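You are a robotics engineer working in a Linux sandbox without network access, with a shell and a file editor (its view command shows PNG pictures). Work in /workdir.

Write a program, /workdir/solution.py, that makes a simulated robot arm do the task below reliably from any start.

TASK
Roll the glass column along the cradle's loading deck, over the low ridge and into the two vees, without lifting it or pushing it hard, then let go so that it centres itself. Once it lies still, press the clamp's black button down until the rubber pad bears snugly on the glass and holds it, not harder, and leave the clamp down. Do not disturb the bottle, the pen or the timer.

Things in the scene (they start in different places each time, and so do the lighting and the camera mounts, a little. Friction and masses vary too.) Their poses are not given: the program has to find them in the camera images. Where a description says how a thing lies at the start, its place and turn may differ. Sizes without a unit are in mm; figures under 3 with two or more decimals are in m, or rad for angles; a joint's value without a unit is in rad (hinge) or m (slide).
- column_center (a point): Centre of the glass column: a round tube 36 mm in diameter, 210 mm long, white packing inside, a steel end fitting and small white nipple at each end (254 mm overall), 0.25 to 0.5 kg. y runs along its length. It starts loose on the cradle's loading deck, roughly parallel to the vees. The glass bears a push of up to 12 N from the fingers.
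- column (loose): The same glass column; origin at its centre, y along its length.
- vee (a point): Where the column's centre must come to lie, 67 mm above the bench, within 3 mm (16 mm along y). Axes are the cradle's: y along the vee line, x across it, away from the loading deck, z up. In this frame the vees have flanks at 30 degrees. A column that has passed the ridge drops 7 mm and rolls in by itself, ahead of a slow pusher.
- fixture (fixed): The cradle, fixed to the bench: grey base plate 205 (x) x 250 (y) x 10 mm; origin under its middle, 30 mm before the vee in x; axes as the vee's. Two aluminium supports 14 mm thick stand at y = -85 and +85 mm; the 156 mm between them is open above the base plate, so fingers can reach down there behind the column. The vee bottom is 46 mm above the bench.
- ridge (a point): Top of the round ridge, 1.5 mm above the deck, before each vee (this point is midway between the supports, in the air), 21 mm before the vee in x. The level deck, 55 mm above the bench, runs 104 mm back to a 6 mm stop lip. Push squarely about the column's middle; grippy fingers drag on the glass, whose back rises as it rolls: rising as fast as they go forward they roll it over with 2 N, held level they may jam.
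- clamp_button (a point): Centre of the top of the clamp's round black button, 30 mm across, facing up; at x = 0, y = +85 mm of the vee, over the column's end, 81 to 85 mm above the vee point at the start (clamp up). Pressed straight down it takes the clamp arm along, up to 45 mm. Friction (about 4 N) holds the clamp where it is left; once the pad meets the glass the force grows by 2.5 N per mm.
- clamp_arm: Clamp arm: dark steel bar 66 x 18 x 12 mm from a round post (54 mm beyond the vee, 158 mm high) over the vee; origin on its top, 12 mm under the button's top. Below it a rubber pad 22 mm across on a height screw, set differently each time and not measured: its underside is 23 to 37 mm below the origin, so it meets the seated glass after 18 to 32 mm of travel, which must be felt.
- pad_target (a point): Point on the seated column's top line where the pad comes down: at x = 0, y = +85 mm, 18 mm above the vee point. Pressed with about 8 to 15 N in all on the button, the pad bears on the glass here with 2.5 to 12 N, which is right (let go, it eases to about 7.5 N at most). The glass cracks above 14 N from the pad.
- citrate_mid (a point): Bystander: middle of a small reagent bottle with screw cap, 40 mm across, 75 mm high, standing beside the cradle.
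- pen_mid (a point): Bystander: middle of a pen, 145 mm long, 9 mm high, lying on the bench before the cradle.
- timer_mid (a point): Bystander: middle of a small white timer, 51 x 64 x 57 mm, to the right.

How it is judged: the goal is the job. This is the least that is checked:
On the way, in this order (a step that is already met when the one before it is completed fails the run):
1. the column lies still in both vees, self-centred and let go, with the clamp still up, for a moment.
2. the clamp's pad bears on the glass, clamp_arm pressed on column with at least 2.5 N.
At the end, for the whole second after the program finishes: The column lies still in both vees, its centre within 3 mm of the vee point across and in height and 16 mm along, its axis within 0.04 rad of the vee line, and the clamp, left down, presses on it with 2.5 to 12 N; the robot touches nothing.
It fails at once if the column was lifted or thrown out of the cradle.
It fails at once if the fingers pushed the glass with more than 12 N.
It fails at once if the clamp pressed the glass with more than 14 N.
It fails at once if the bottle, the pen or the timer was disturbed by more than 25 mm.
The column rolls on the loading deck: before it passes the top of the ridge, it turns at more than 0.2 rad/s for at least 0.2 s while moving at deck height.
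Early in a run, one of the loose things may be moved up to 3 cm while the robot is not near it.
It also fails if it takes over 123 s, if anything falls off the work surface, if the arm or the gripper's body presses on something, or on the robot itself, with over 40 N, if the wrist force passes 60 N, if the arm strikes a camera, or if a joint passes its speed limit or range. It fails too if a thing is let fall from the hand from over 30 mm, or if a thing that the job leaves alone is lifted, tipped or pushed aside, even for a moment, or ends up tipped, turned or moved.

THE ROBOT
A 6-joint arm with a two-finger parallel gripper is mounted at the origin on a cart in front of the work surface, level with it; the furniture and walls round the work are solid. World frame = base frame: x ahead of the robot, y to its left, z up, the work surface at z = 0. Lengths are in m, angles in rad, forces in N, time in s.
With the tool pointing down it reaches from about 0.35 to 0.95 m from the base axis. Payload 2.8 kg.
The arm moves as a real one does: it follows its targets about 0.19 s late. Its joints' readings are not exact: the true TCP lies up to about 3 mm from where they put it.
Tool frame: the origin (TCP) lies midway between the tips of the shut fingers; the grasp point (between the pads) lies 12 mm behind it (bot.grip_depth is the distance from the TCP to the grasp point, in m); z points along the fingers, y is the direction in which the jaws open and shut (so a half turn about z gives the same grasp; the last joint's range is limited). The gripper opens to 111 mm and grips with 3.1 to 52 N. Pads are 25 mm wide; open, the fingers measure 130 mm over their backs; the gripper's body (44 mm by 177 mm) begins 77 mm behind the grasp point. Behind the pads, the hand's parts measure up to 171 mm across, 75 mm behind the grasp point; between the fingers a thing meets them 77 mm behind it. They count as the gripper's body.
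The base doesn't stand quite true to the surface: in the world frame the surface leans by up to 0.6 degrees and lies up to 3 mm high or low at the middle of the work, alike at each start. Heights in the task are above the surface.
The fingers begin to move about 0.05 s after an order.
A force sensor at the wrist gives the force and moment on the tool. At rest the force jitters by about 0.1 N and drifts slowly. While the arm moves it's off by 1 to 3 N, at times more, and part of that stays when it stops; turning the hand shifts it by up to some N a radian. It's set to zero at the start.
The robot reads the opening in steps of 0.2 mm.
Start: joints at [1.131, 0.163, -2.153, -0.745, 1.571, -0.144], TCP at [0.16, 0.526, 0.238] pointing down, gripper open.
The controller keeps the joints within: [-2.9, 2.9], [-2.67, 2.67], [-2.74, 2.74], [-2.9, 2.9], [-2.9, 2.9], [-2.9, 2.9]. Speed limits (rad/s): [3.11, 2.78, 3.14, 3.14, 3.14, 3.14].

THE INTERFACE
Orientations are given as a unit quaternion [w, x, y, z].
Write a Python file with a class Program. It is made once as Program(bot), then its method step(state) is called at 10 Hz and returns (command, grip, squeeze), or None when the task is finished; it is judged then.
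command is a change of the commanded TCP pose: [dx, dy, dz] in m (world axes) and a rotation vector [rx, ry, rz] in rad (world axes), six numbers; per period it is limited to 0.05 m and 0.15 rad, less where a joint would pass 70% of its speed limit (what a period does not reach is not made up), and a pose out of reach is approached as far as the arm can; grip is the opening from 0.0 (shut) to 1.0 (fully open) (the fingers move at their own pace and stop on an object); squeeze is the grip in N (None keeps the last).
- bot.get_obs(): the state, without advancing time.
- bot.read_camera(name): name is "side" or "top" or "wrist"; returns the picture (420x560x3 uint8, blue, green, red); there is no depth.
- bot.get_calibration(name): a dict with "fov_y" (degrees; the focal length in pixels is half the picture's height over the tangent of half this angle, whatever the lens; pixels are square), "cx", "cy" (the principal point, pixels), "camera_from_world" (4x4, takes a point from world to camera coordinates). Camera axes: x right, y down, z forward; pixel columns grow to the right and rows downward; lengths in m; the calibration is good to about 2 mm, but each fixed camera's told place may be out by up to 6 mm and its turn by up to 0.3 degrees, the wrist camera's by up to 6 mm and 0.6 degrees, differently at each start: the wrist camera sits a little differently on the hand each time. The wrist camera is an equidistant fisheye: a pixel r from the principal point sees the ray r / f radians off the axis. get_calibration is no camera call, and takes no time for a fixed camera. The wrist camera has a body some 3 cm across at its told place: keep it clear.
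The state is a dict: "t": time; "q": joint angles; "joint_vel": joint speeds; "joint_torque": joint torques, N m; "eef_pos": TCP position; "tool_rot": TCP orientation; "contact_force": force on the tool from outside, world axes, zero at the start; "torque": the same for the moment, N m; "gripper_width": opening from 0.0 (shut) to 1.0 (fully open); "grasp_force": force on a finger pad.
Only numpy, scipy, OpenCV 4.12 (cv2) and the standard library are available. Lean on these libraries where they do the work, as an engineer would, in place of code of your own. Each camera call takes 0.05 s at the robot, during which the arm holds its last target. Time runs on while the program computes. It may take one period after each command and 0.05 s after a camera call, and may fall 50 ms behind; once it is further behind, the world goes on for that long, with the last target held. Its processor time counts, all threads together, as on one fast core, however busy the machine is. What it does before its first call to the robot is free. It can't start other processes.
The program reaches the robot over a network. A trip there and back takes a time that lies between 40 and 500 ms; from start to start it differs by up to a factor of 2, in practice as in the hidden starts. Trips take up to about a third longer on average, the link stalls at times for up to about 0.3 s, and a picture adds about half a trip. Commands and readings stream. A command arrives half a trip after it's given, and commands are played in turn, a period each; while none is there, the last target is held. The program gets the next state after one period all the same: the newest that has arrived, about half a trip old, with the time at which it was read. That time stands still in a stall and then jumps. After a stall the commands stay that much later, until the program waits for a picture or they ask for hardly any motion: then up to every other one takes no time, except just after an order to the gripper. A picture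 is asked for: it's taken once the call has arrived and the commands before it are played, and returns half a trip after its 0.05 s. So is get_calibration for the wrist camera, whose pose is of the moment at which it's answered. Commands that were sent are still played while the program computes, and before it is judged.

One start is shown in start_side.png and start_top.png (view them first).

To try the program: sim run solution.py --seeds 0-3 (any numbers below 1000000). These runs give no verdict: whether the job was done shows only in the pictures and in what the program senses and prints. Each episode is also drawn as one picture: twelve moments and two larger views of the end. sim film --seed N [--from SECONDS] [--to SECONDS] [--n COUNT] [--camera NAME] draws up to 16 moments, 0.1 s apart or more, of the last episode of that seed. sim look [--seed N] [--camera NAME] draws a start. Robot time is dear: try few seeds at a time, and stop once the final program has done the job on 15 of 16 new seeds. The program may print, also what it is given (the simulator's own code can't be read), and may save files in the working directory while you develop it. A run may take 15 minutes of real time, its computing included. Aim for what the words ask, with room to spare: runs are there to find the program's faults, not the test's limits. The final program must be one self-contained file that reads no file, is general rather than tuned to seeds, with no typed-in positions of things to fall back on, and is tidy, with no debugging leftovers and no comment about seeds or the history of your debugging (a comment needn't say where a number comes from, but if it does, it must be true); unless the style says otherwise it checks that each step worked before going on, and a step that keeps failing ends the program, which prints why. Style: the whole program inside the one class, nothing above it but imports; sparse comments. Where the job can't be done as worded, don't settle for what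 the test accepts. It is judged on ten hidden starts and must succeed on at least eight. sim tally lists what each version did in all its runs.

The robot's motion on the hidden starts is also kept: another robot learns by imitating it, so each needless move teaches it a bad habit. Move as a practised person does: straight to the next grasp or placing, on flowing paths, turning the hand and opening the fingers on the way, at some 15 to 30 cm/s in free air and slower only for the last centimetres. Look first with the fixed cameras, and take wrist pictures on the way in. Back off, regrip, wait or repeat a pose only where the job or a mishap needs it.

View /workdir/start_side.png

View /workdir/start_top.png

```bash
cd /workdir; ls -la; sim --help; sim run --help; sim look --help; sim film --help; nproc
```

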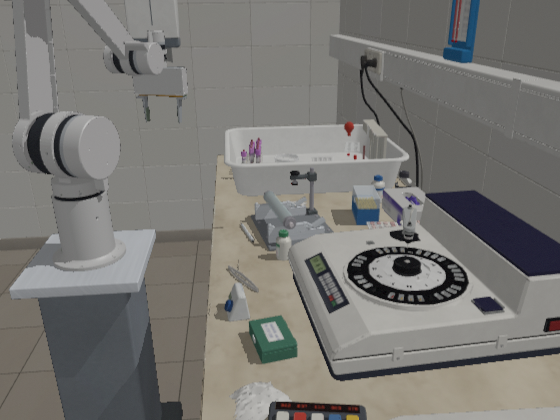

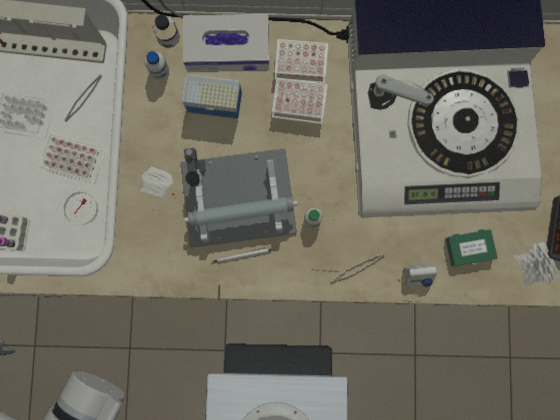

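```text
total 644
drwxr-xr-x  3 agent agent   4096 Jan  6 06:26 .
drwxr-xr-x 23 root  root    4096 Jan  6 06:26 ..
drwxr-xr-x  2 agent agent   4096 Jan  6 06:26 pics
-rw-r--r--  1 agent agent 285220 Jan  1  1970 start_side.png
-rw-r--r--  1 agent agent 357176 Jan  1  1970 start_top.png
usage: sim [-h] {run,look,film,tally} ...

positional arguments:
  {run,look,film,tally}

options:
  -h, --help            show this help message and exit
usage: sim run [-h] [--seeds SEEDS] [--film] program

positional arguments:
  program

options:
  -h, --help     show this help message and exit
  --seeds SEEDS
  --film
usage: sim look [-h] [--seed SEED] [--camera CAMERA]

options:
  -h, --help       show this help message and exit
  --seed SEED
  --camera CAMERA
usage: sim film [-h] [--seed SEED] [--from START] [--to STOP] [--n N]
                [--camera CAMERA]

options:
  -h, --help       show this help message and exit
  --seed SEED
  --from START
  --to STOP
  --n N
  --camera CAMERA
4
```

```bash
cd /workdir; for s in 1 2 3 4; do sim look --seed $s --camera top; done; sim look --seed 1 --camera wrist; sim look --seed 1 --camera side; ls pics; python3 -c "
import cv2
i=cv2.imread('start_top.png')[130:280,160:340];cv2.imwrite('a.png',cv2.resize(i,None,fx=6,fy=6,interpolation=cv2.INTER_CUBIC))
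i=cv2.imread('start_side.png')[150:280,220:360];cv2.imwrite('b.png',cv2.resize(i,None,fx=7,fy=7,interpolation=cv2.INTER_CUBIC))"
```

View /workdir/a.png

View /workdir/b.png

```text
picture: /workdir/pics/look_1.png
picture: /workdir/pics/look_2.png
picture: /workdir/pics/look_3.png
picture: /workdir/pics/look_4.png
picture: /workdir/pics/look_5.png
picture: /workdir/pics/look_6.png
look_1.png
look_2.png
look_3.png
look_4.png
look_5.png
look_6.png
```

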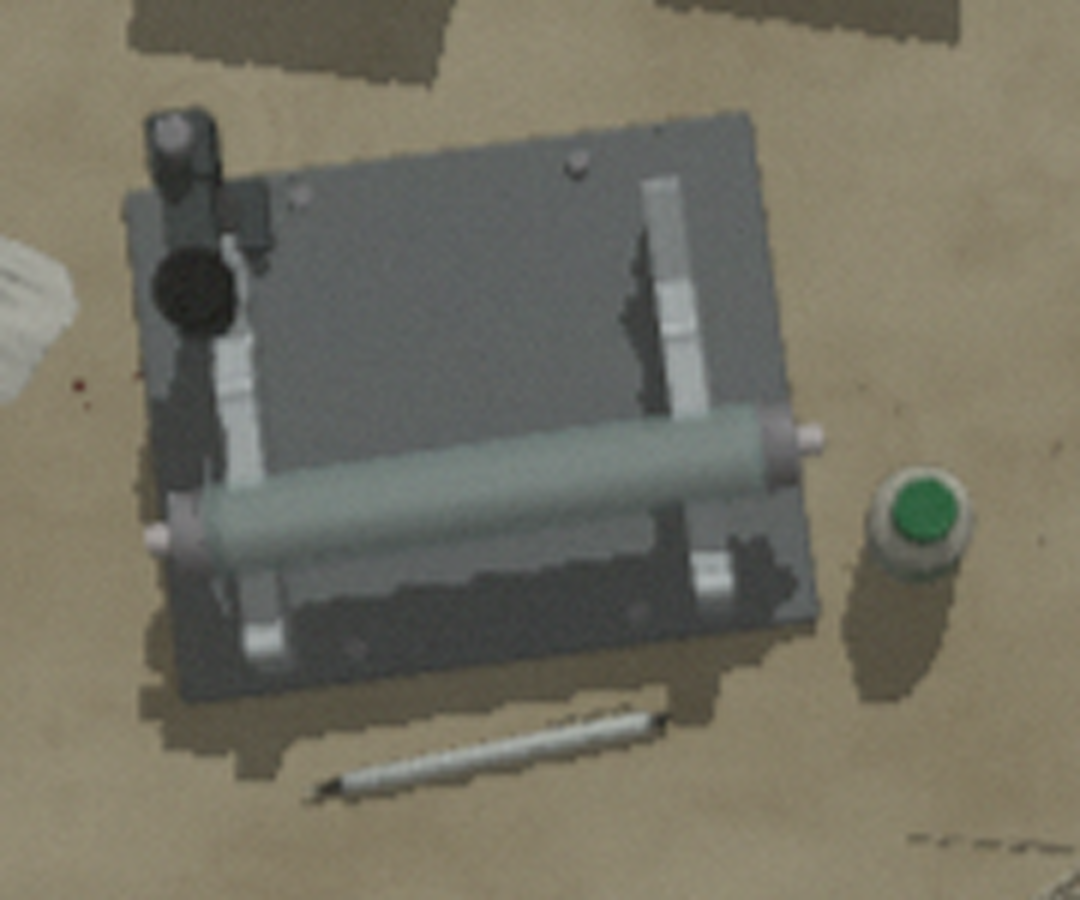

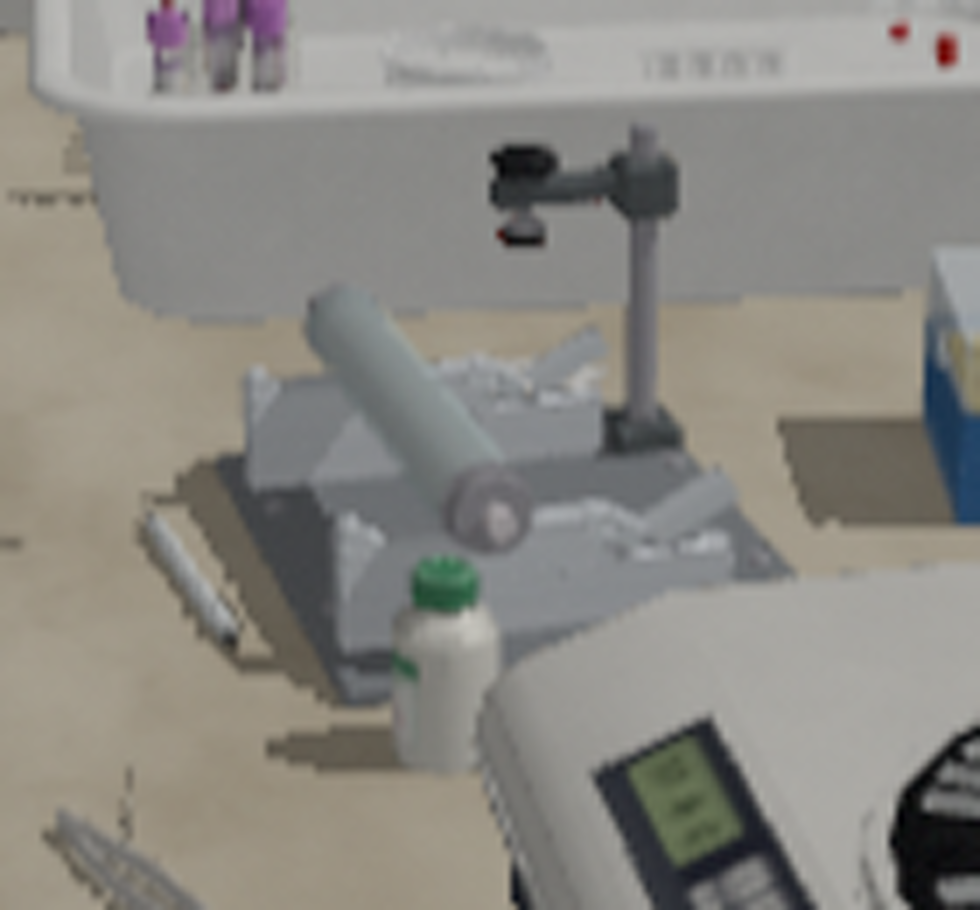

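```bash
cd /workdir; python3 -c "
import cv2,numpy as np
I=[cv2.imread(f'pics/look_{k}.png') for k in range(1,7)]
print([i.shape for i in I])
cv2.imwrite('a.png',np.vstack([np.hstack(I[0:2]),np.hstack(I[2:4]),np.hstack(I[4:6])]))"
```

View /workdir/a.png

```text
[(420, 560, 3), (420, 560, 3), (420, 560, 3), (420, 560, 3), (420, 560, 3), (420, 560, 3)]
```

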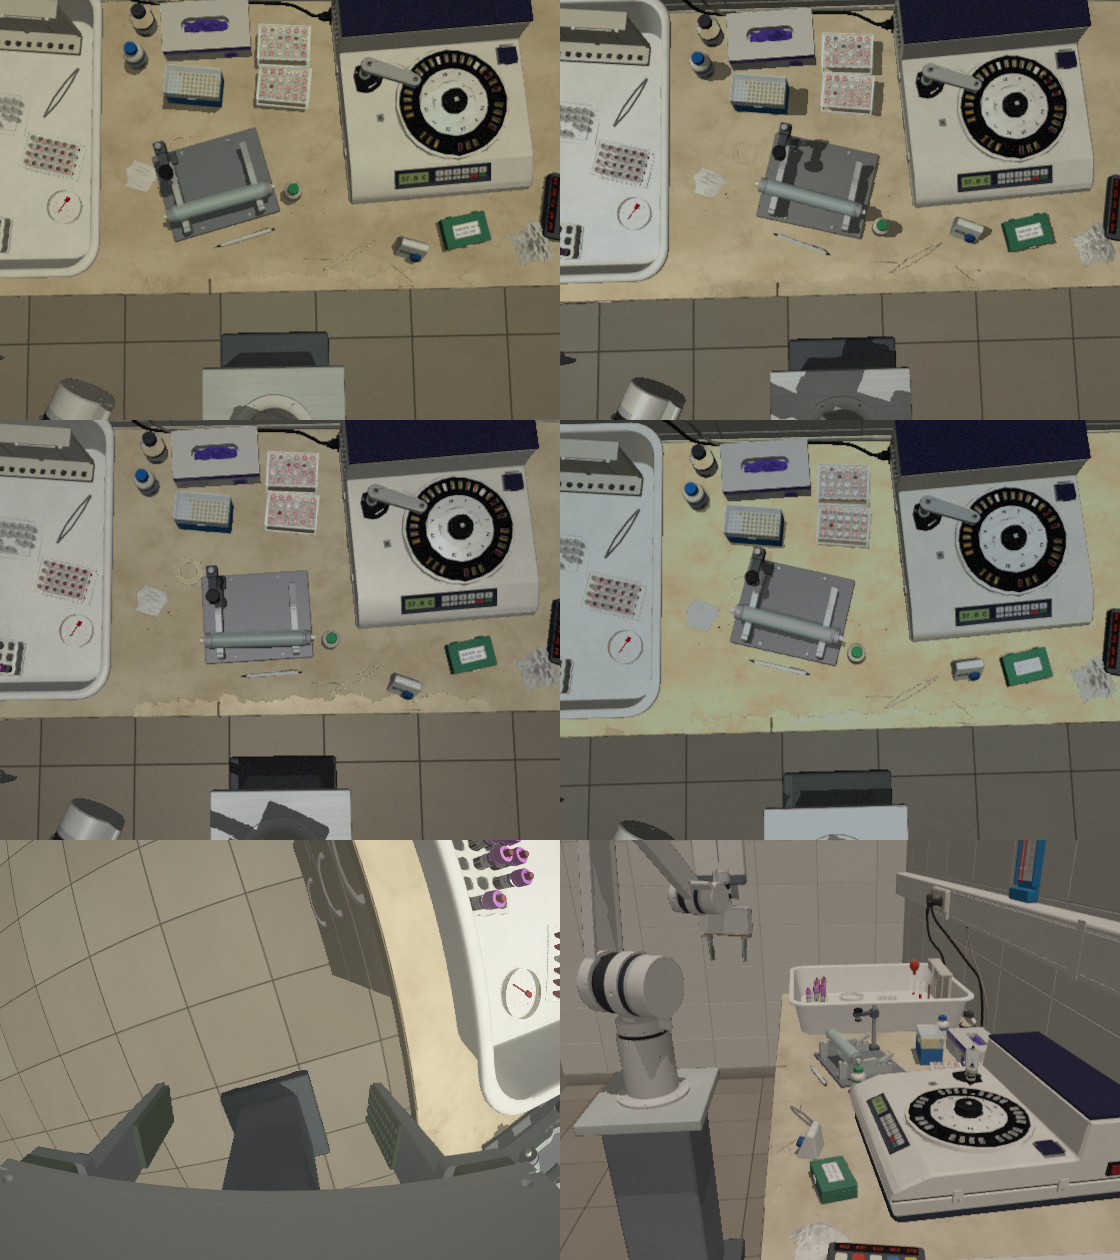

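```bash
cd /workdir; mkdir -p data; cat > probe.py <<'E'
import numpy as np, pickle, time, os
class Program:
    def __init__(s,bot):
        s.bot=bot
    def step(s,st):
        b=s.bot; d={'st':st}
        for n in ('top','side','wrist'):
            d[n]=(b.read_camera(n),b.get_calibration(n))
            print(n,b.get_obs()['t'])
        k=len(os.listdir('/workdir/data'))
        pickle.dump(d,open('/workdir/data/p_%d.pkl'%int(d['top'][0].sum()),'wb'))
        np.set_printoptions(precision=4,suppress=True)
        print(int(d['top'][0].sum()),st,[d[n][1] for n in ('top','side','wrist')], b.grip_depth)
        return None
E
sim run probe.py --seeds 0-1; ls data
```

```text
seed 0: ran (4.33 s)
  peaks (forces smoothed over 0.04 s; joint_speed as a share of its limit): {'wrist_N': 0.02, 'joint_speed': 0.0}
  printed:
    top 0.5417
    side 1.3333
    wrist 2.725
    80868130 {'t': 0.0, 'q': array([ 1.1306,  0.1631, -2.1538, -0.7445,  1.5708, -0.1445]), 'joint_vel': array([ 0.0016, -0.0012, -0.0028, -0.0017, -0.0027, -0.0002]), 'joint_torque': array([ -0.0805, -22.7428,  22.4323,  -4.3704,   0.0017,   0.0016]), 'eef_pos': array([0.1602, 0.5257, 0.2379]), 'tool_rot': array([ 0.0004,  0.8036,  0.5952, -0.0007]), 'contact_force': array([0., 0., 0.]), 'torque': array([-0.0001, -0.0012,  0.0007]), 'grasp_force': 0.0, 'gripper_width': 0.9998377793799567} [{'fov_y': 37.526362754058226, 'cx': 282.7365544697314, 'cy': 213.85256473027914, 'camera_from_world': array([[ 0.0027, -1.    ,  0.0048, -0.0052],
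           [-0.9921, -0.0032, -0.1254,  0.5233],
           [ 0.1254, -0.0044, -0.9921,  1.3615],
           [ 0.    ,  0.    ,  0.    ,  1.    ]])}, {'fov_y': 45.341857202848665, 'cx': 277.3837719902866, 'cy': 215.97979680876628, 'camera_from_world': array([[ 0.995 , -0.0971, -0.025 , -0.4926],
           [-0.0581, -0.3558, -0.9328,  0.126 ],
           [ 0.0817,  0.9295, -0.3596,  1.3352],
           [ 0.    ,  0.    ,  0.    ,  1.    ]])}, {'fov_y': 65.70646984690485, 'cx': 277.72039314456276, 'cy': 204.6321162893882, 'camera_from_world': array([[ 0.9568, -0.2906, -0.0002, -0.002 ],
           [-0.2791, -0.9191,  0.278 ,  0.4925],
           [-0.081 , -0.266 , -0.9606,  0.5603],
           [ 0.    ,  0.    ,  0.    ,  1.    ]])}] 0.0115
seed 1: ran (4.5 s)
  peaks (forces smoothed over 0.04 s; joint_speed as a share of its limit): {'wrist_N': 0.02, 'joint_speed': 0.0}
  printed:
    top 0.5917
    side 1.3167
    wrist 2.95
    80426102 {'t': 0.0, 'q': array([ 1.1306,  0.1631, -2.1538, -0.7445,  1.5708, -0.1444]), 'joint_vel': array([-0.0007,  0.0004, -0.0024, -0.0005,  0.0035,  0.0026]), 'joint_torque': array([ -0.0796, -22.7481,  22.4343,  -4.3698,   0.0062,   0.0037]), 'eef_pos': array([0.1601, 0.5257, 0.2378]), 'tool_rot': array([ 0.0004,  0.8036,  0.5952, -0.0007]), 'contact_force': array([0., 0., 0.]), 'torque': array([0.0138, 0.0092, 0.0052]), 'grasp_force': 0.0, 'gripper_width': 0.9998377793799567} [{'fov_y': 37.526362754058226, 'cx': 282.7365544697314, 'cy': 213.85256473027914, 'camera_from_world': array([[-0.0192, -0.9998,  0.0075, -0.0121],
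           [-0.9947,  0.0183, -0.1011,  0.4893],
           [ 0.1009, -0.0094, -0.9949,  1.3694],
           [ 0.    ,  0.    ,  0.    ,  1.    ]])}, {'fov_y': 45.341857202848665, 'cx': 277.3837719902866, 'cy': 215.97979680876628, 'camera_from_world': array([[ 0.9966, -0.081 , -0.0139, -0.4964],
           [-0.0444, -0.3887, -0.9203,  0.0965],
           [ 0.0691,  0.9178, -0.3909,  1.3471],
           [ 0.    ,  0.    ,  0.    ,  1.    ]])}, {'fov_y': 65.70646984690485, 'cx': 277.72039314456276, 'cy': 204.6321162893882, 'camera_from_world': array([[ 0.9568, -0.2906, -0.0002, -0.002 ],
           [-0.2791, -0.9191,  0.278 ,  0.4925],
           [-0.081 , -0.266 , -0.9606,  0.5603],
           [ 0.    ,  0.    ,  0.    ,  1.    ]])}] 0.0115
2 run
p_80426102.pkl
p_80868130.pkl
```

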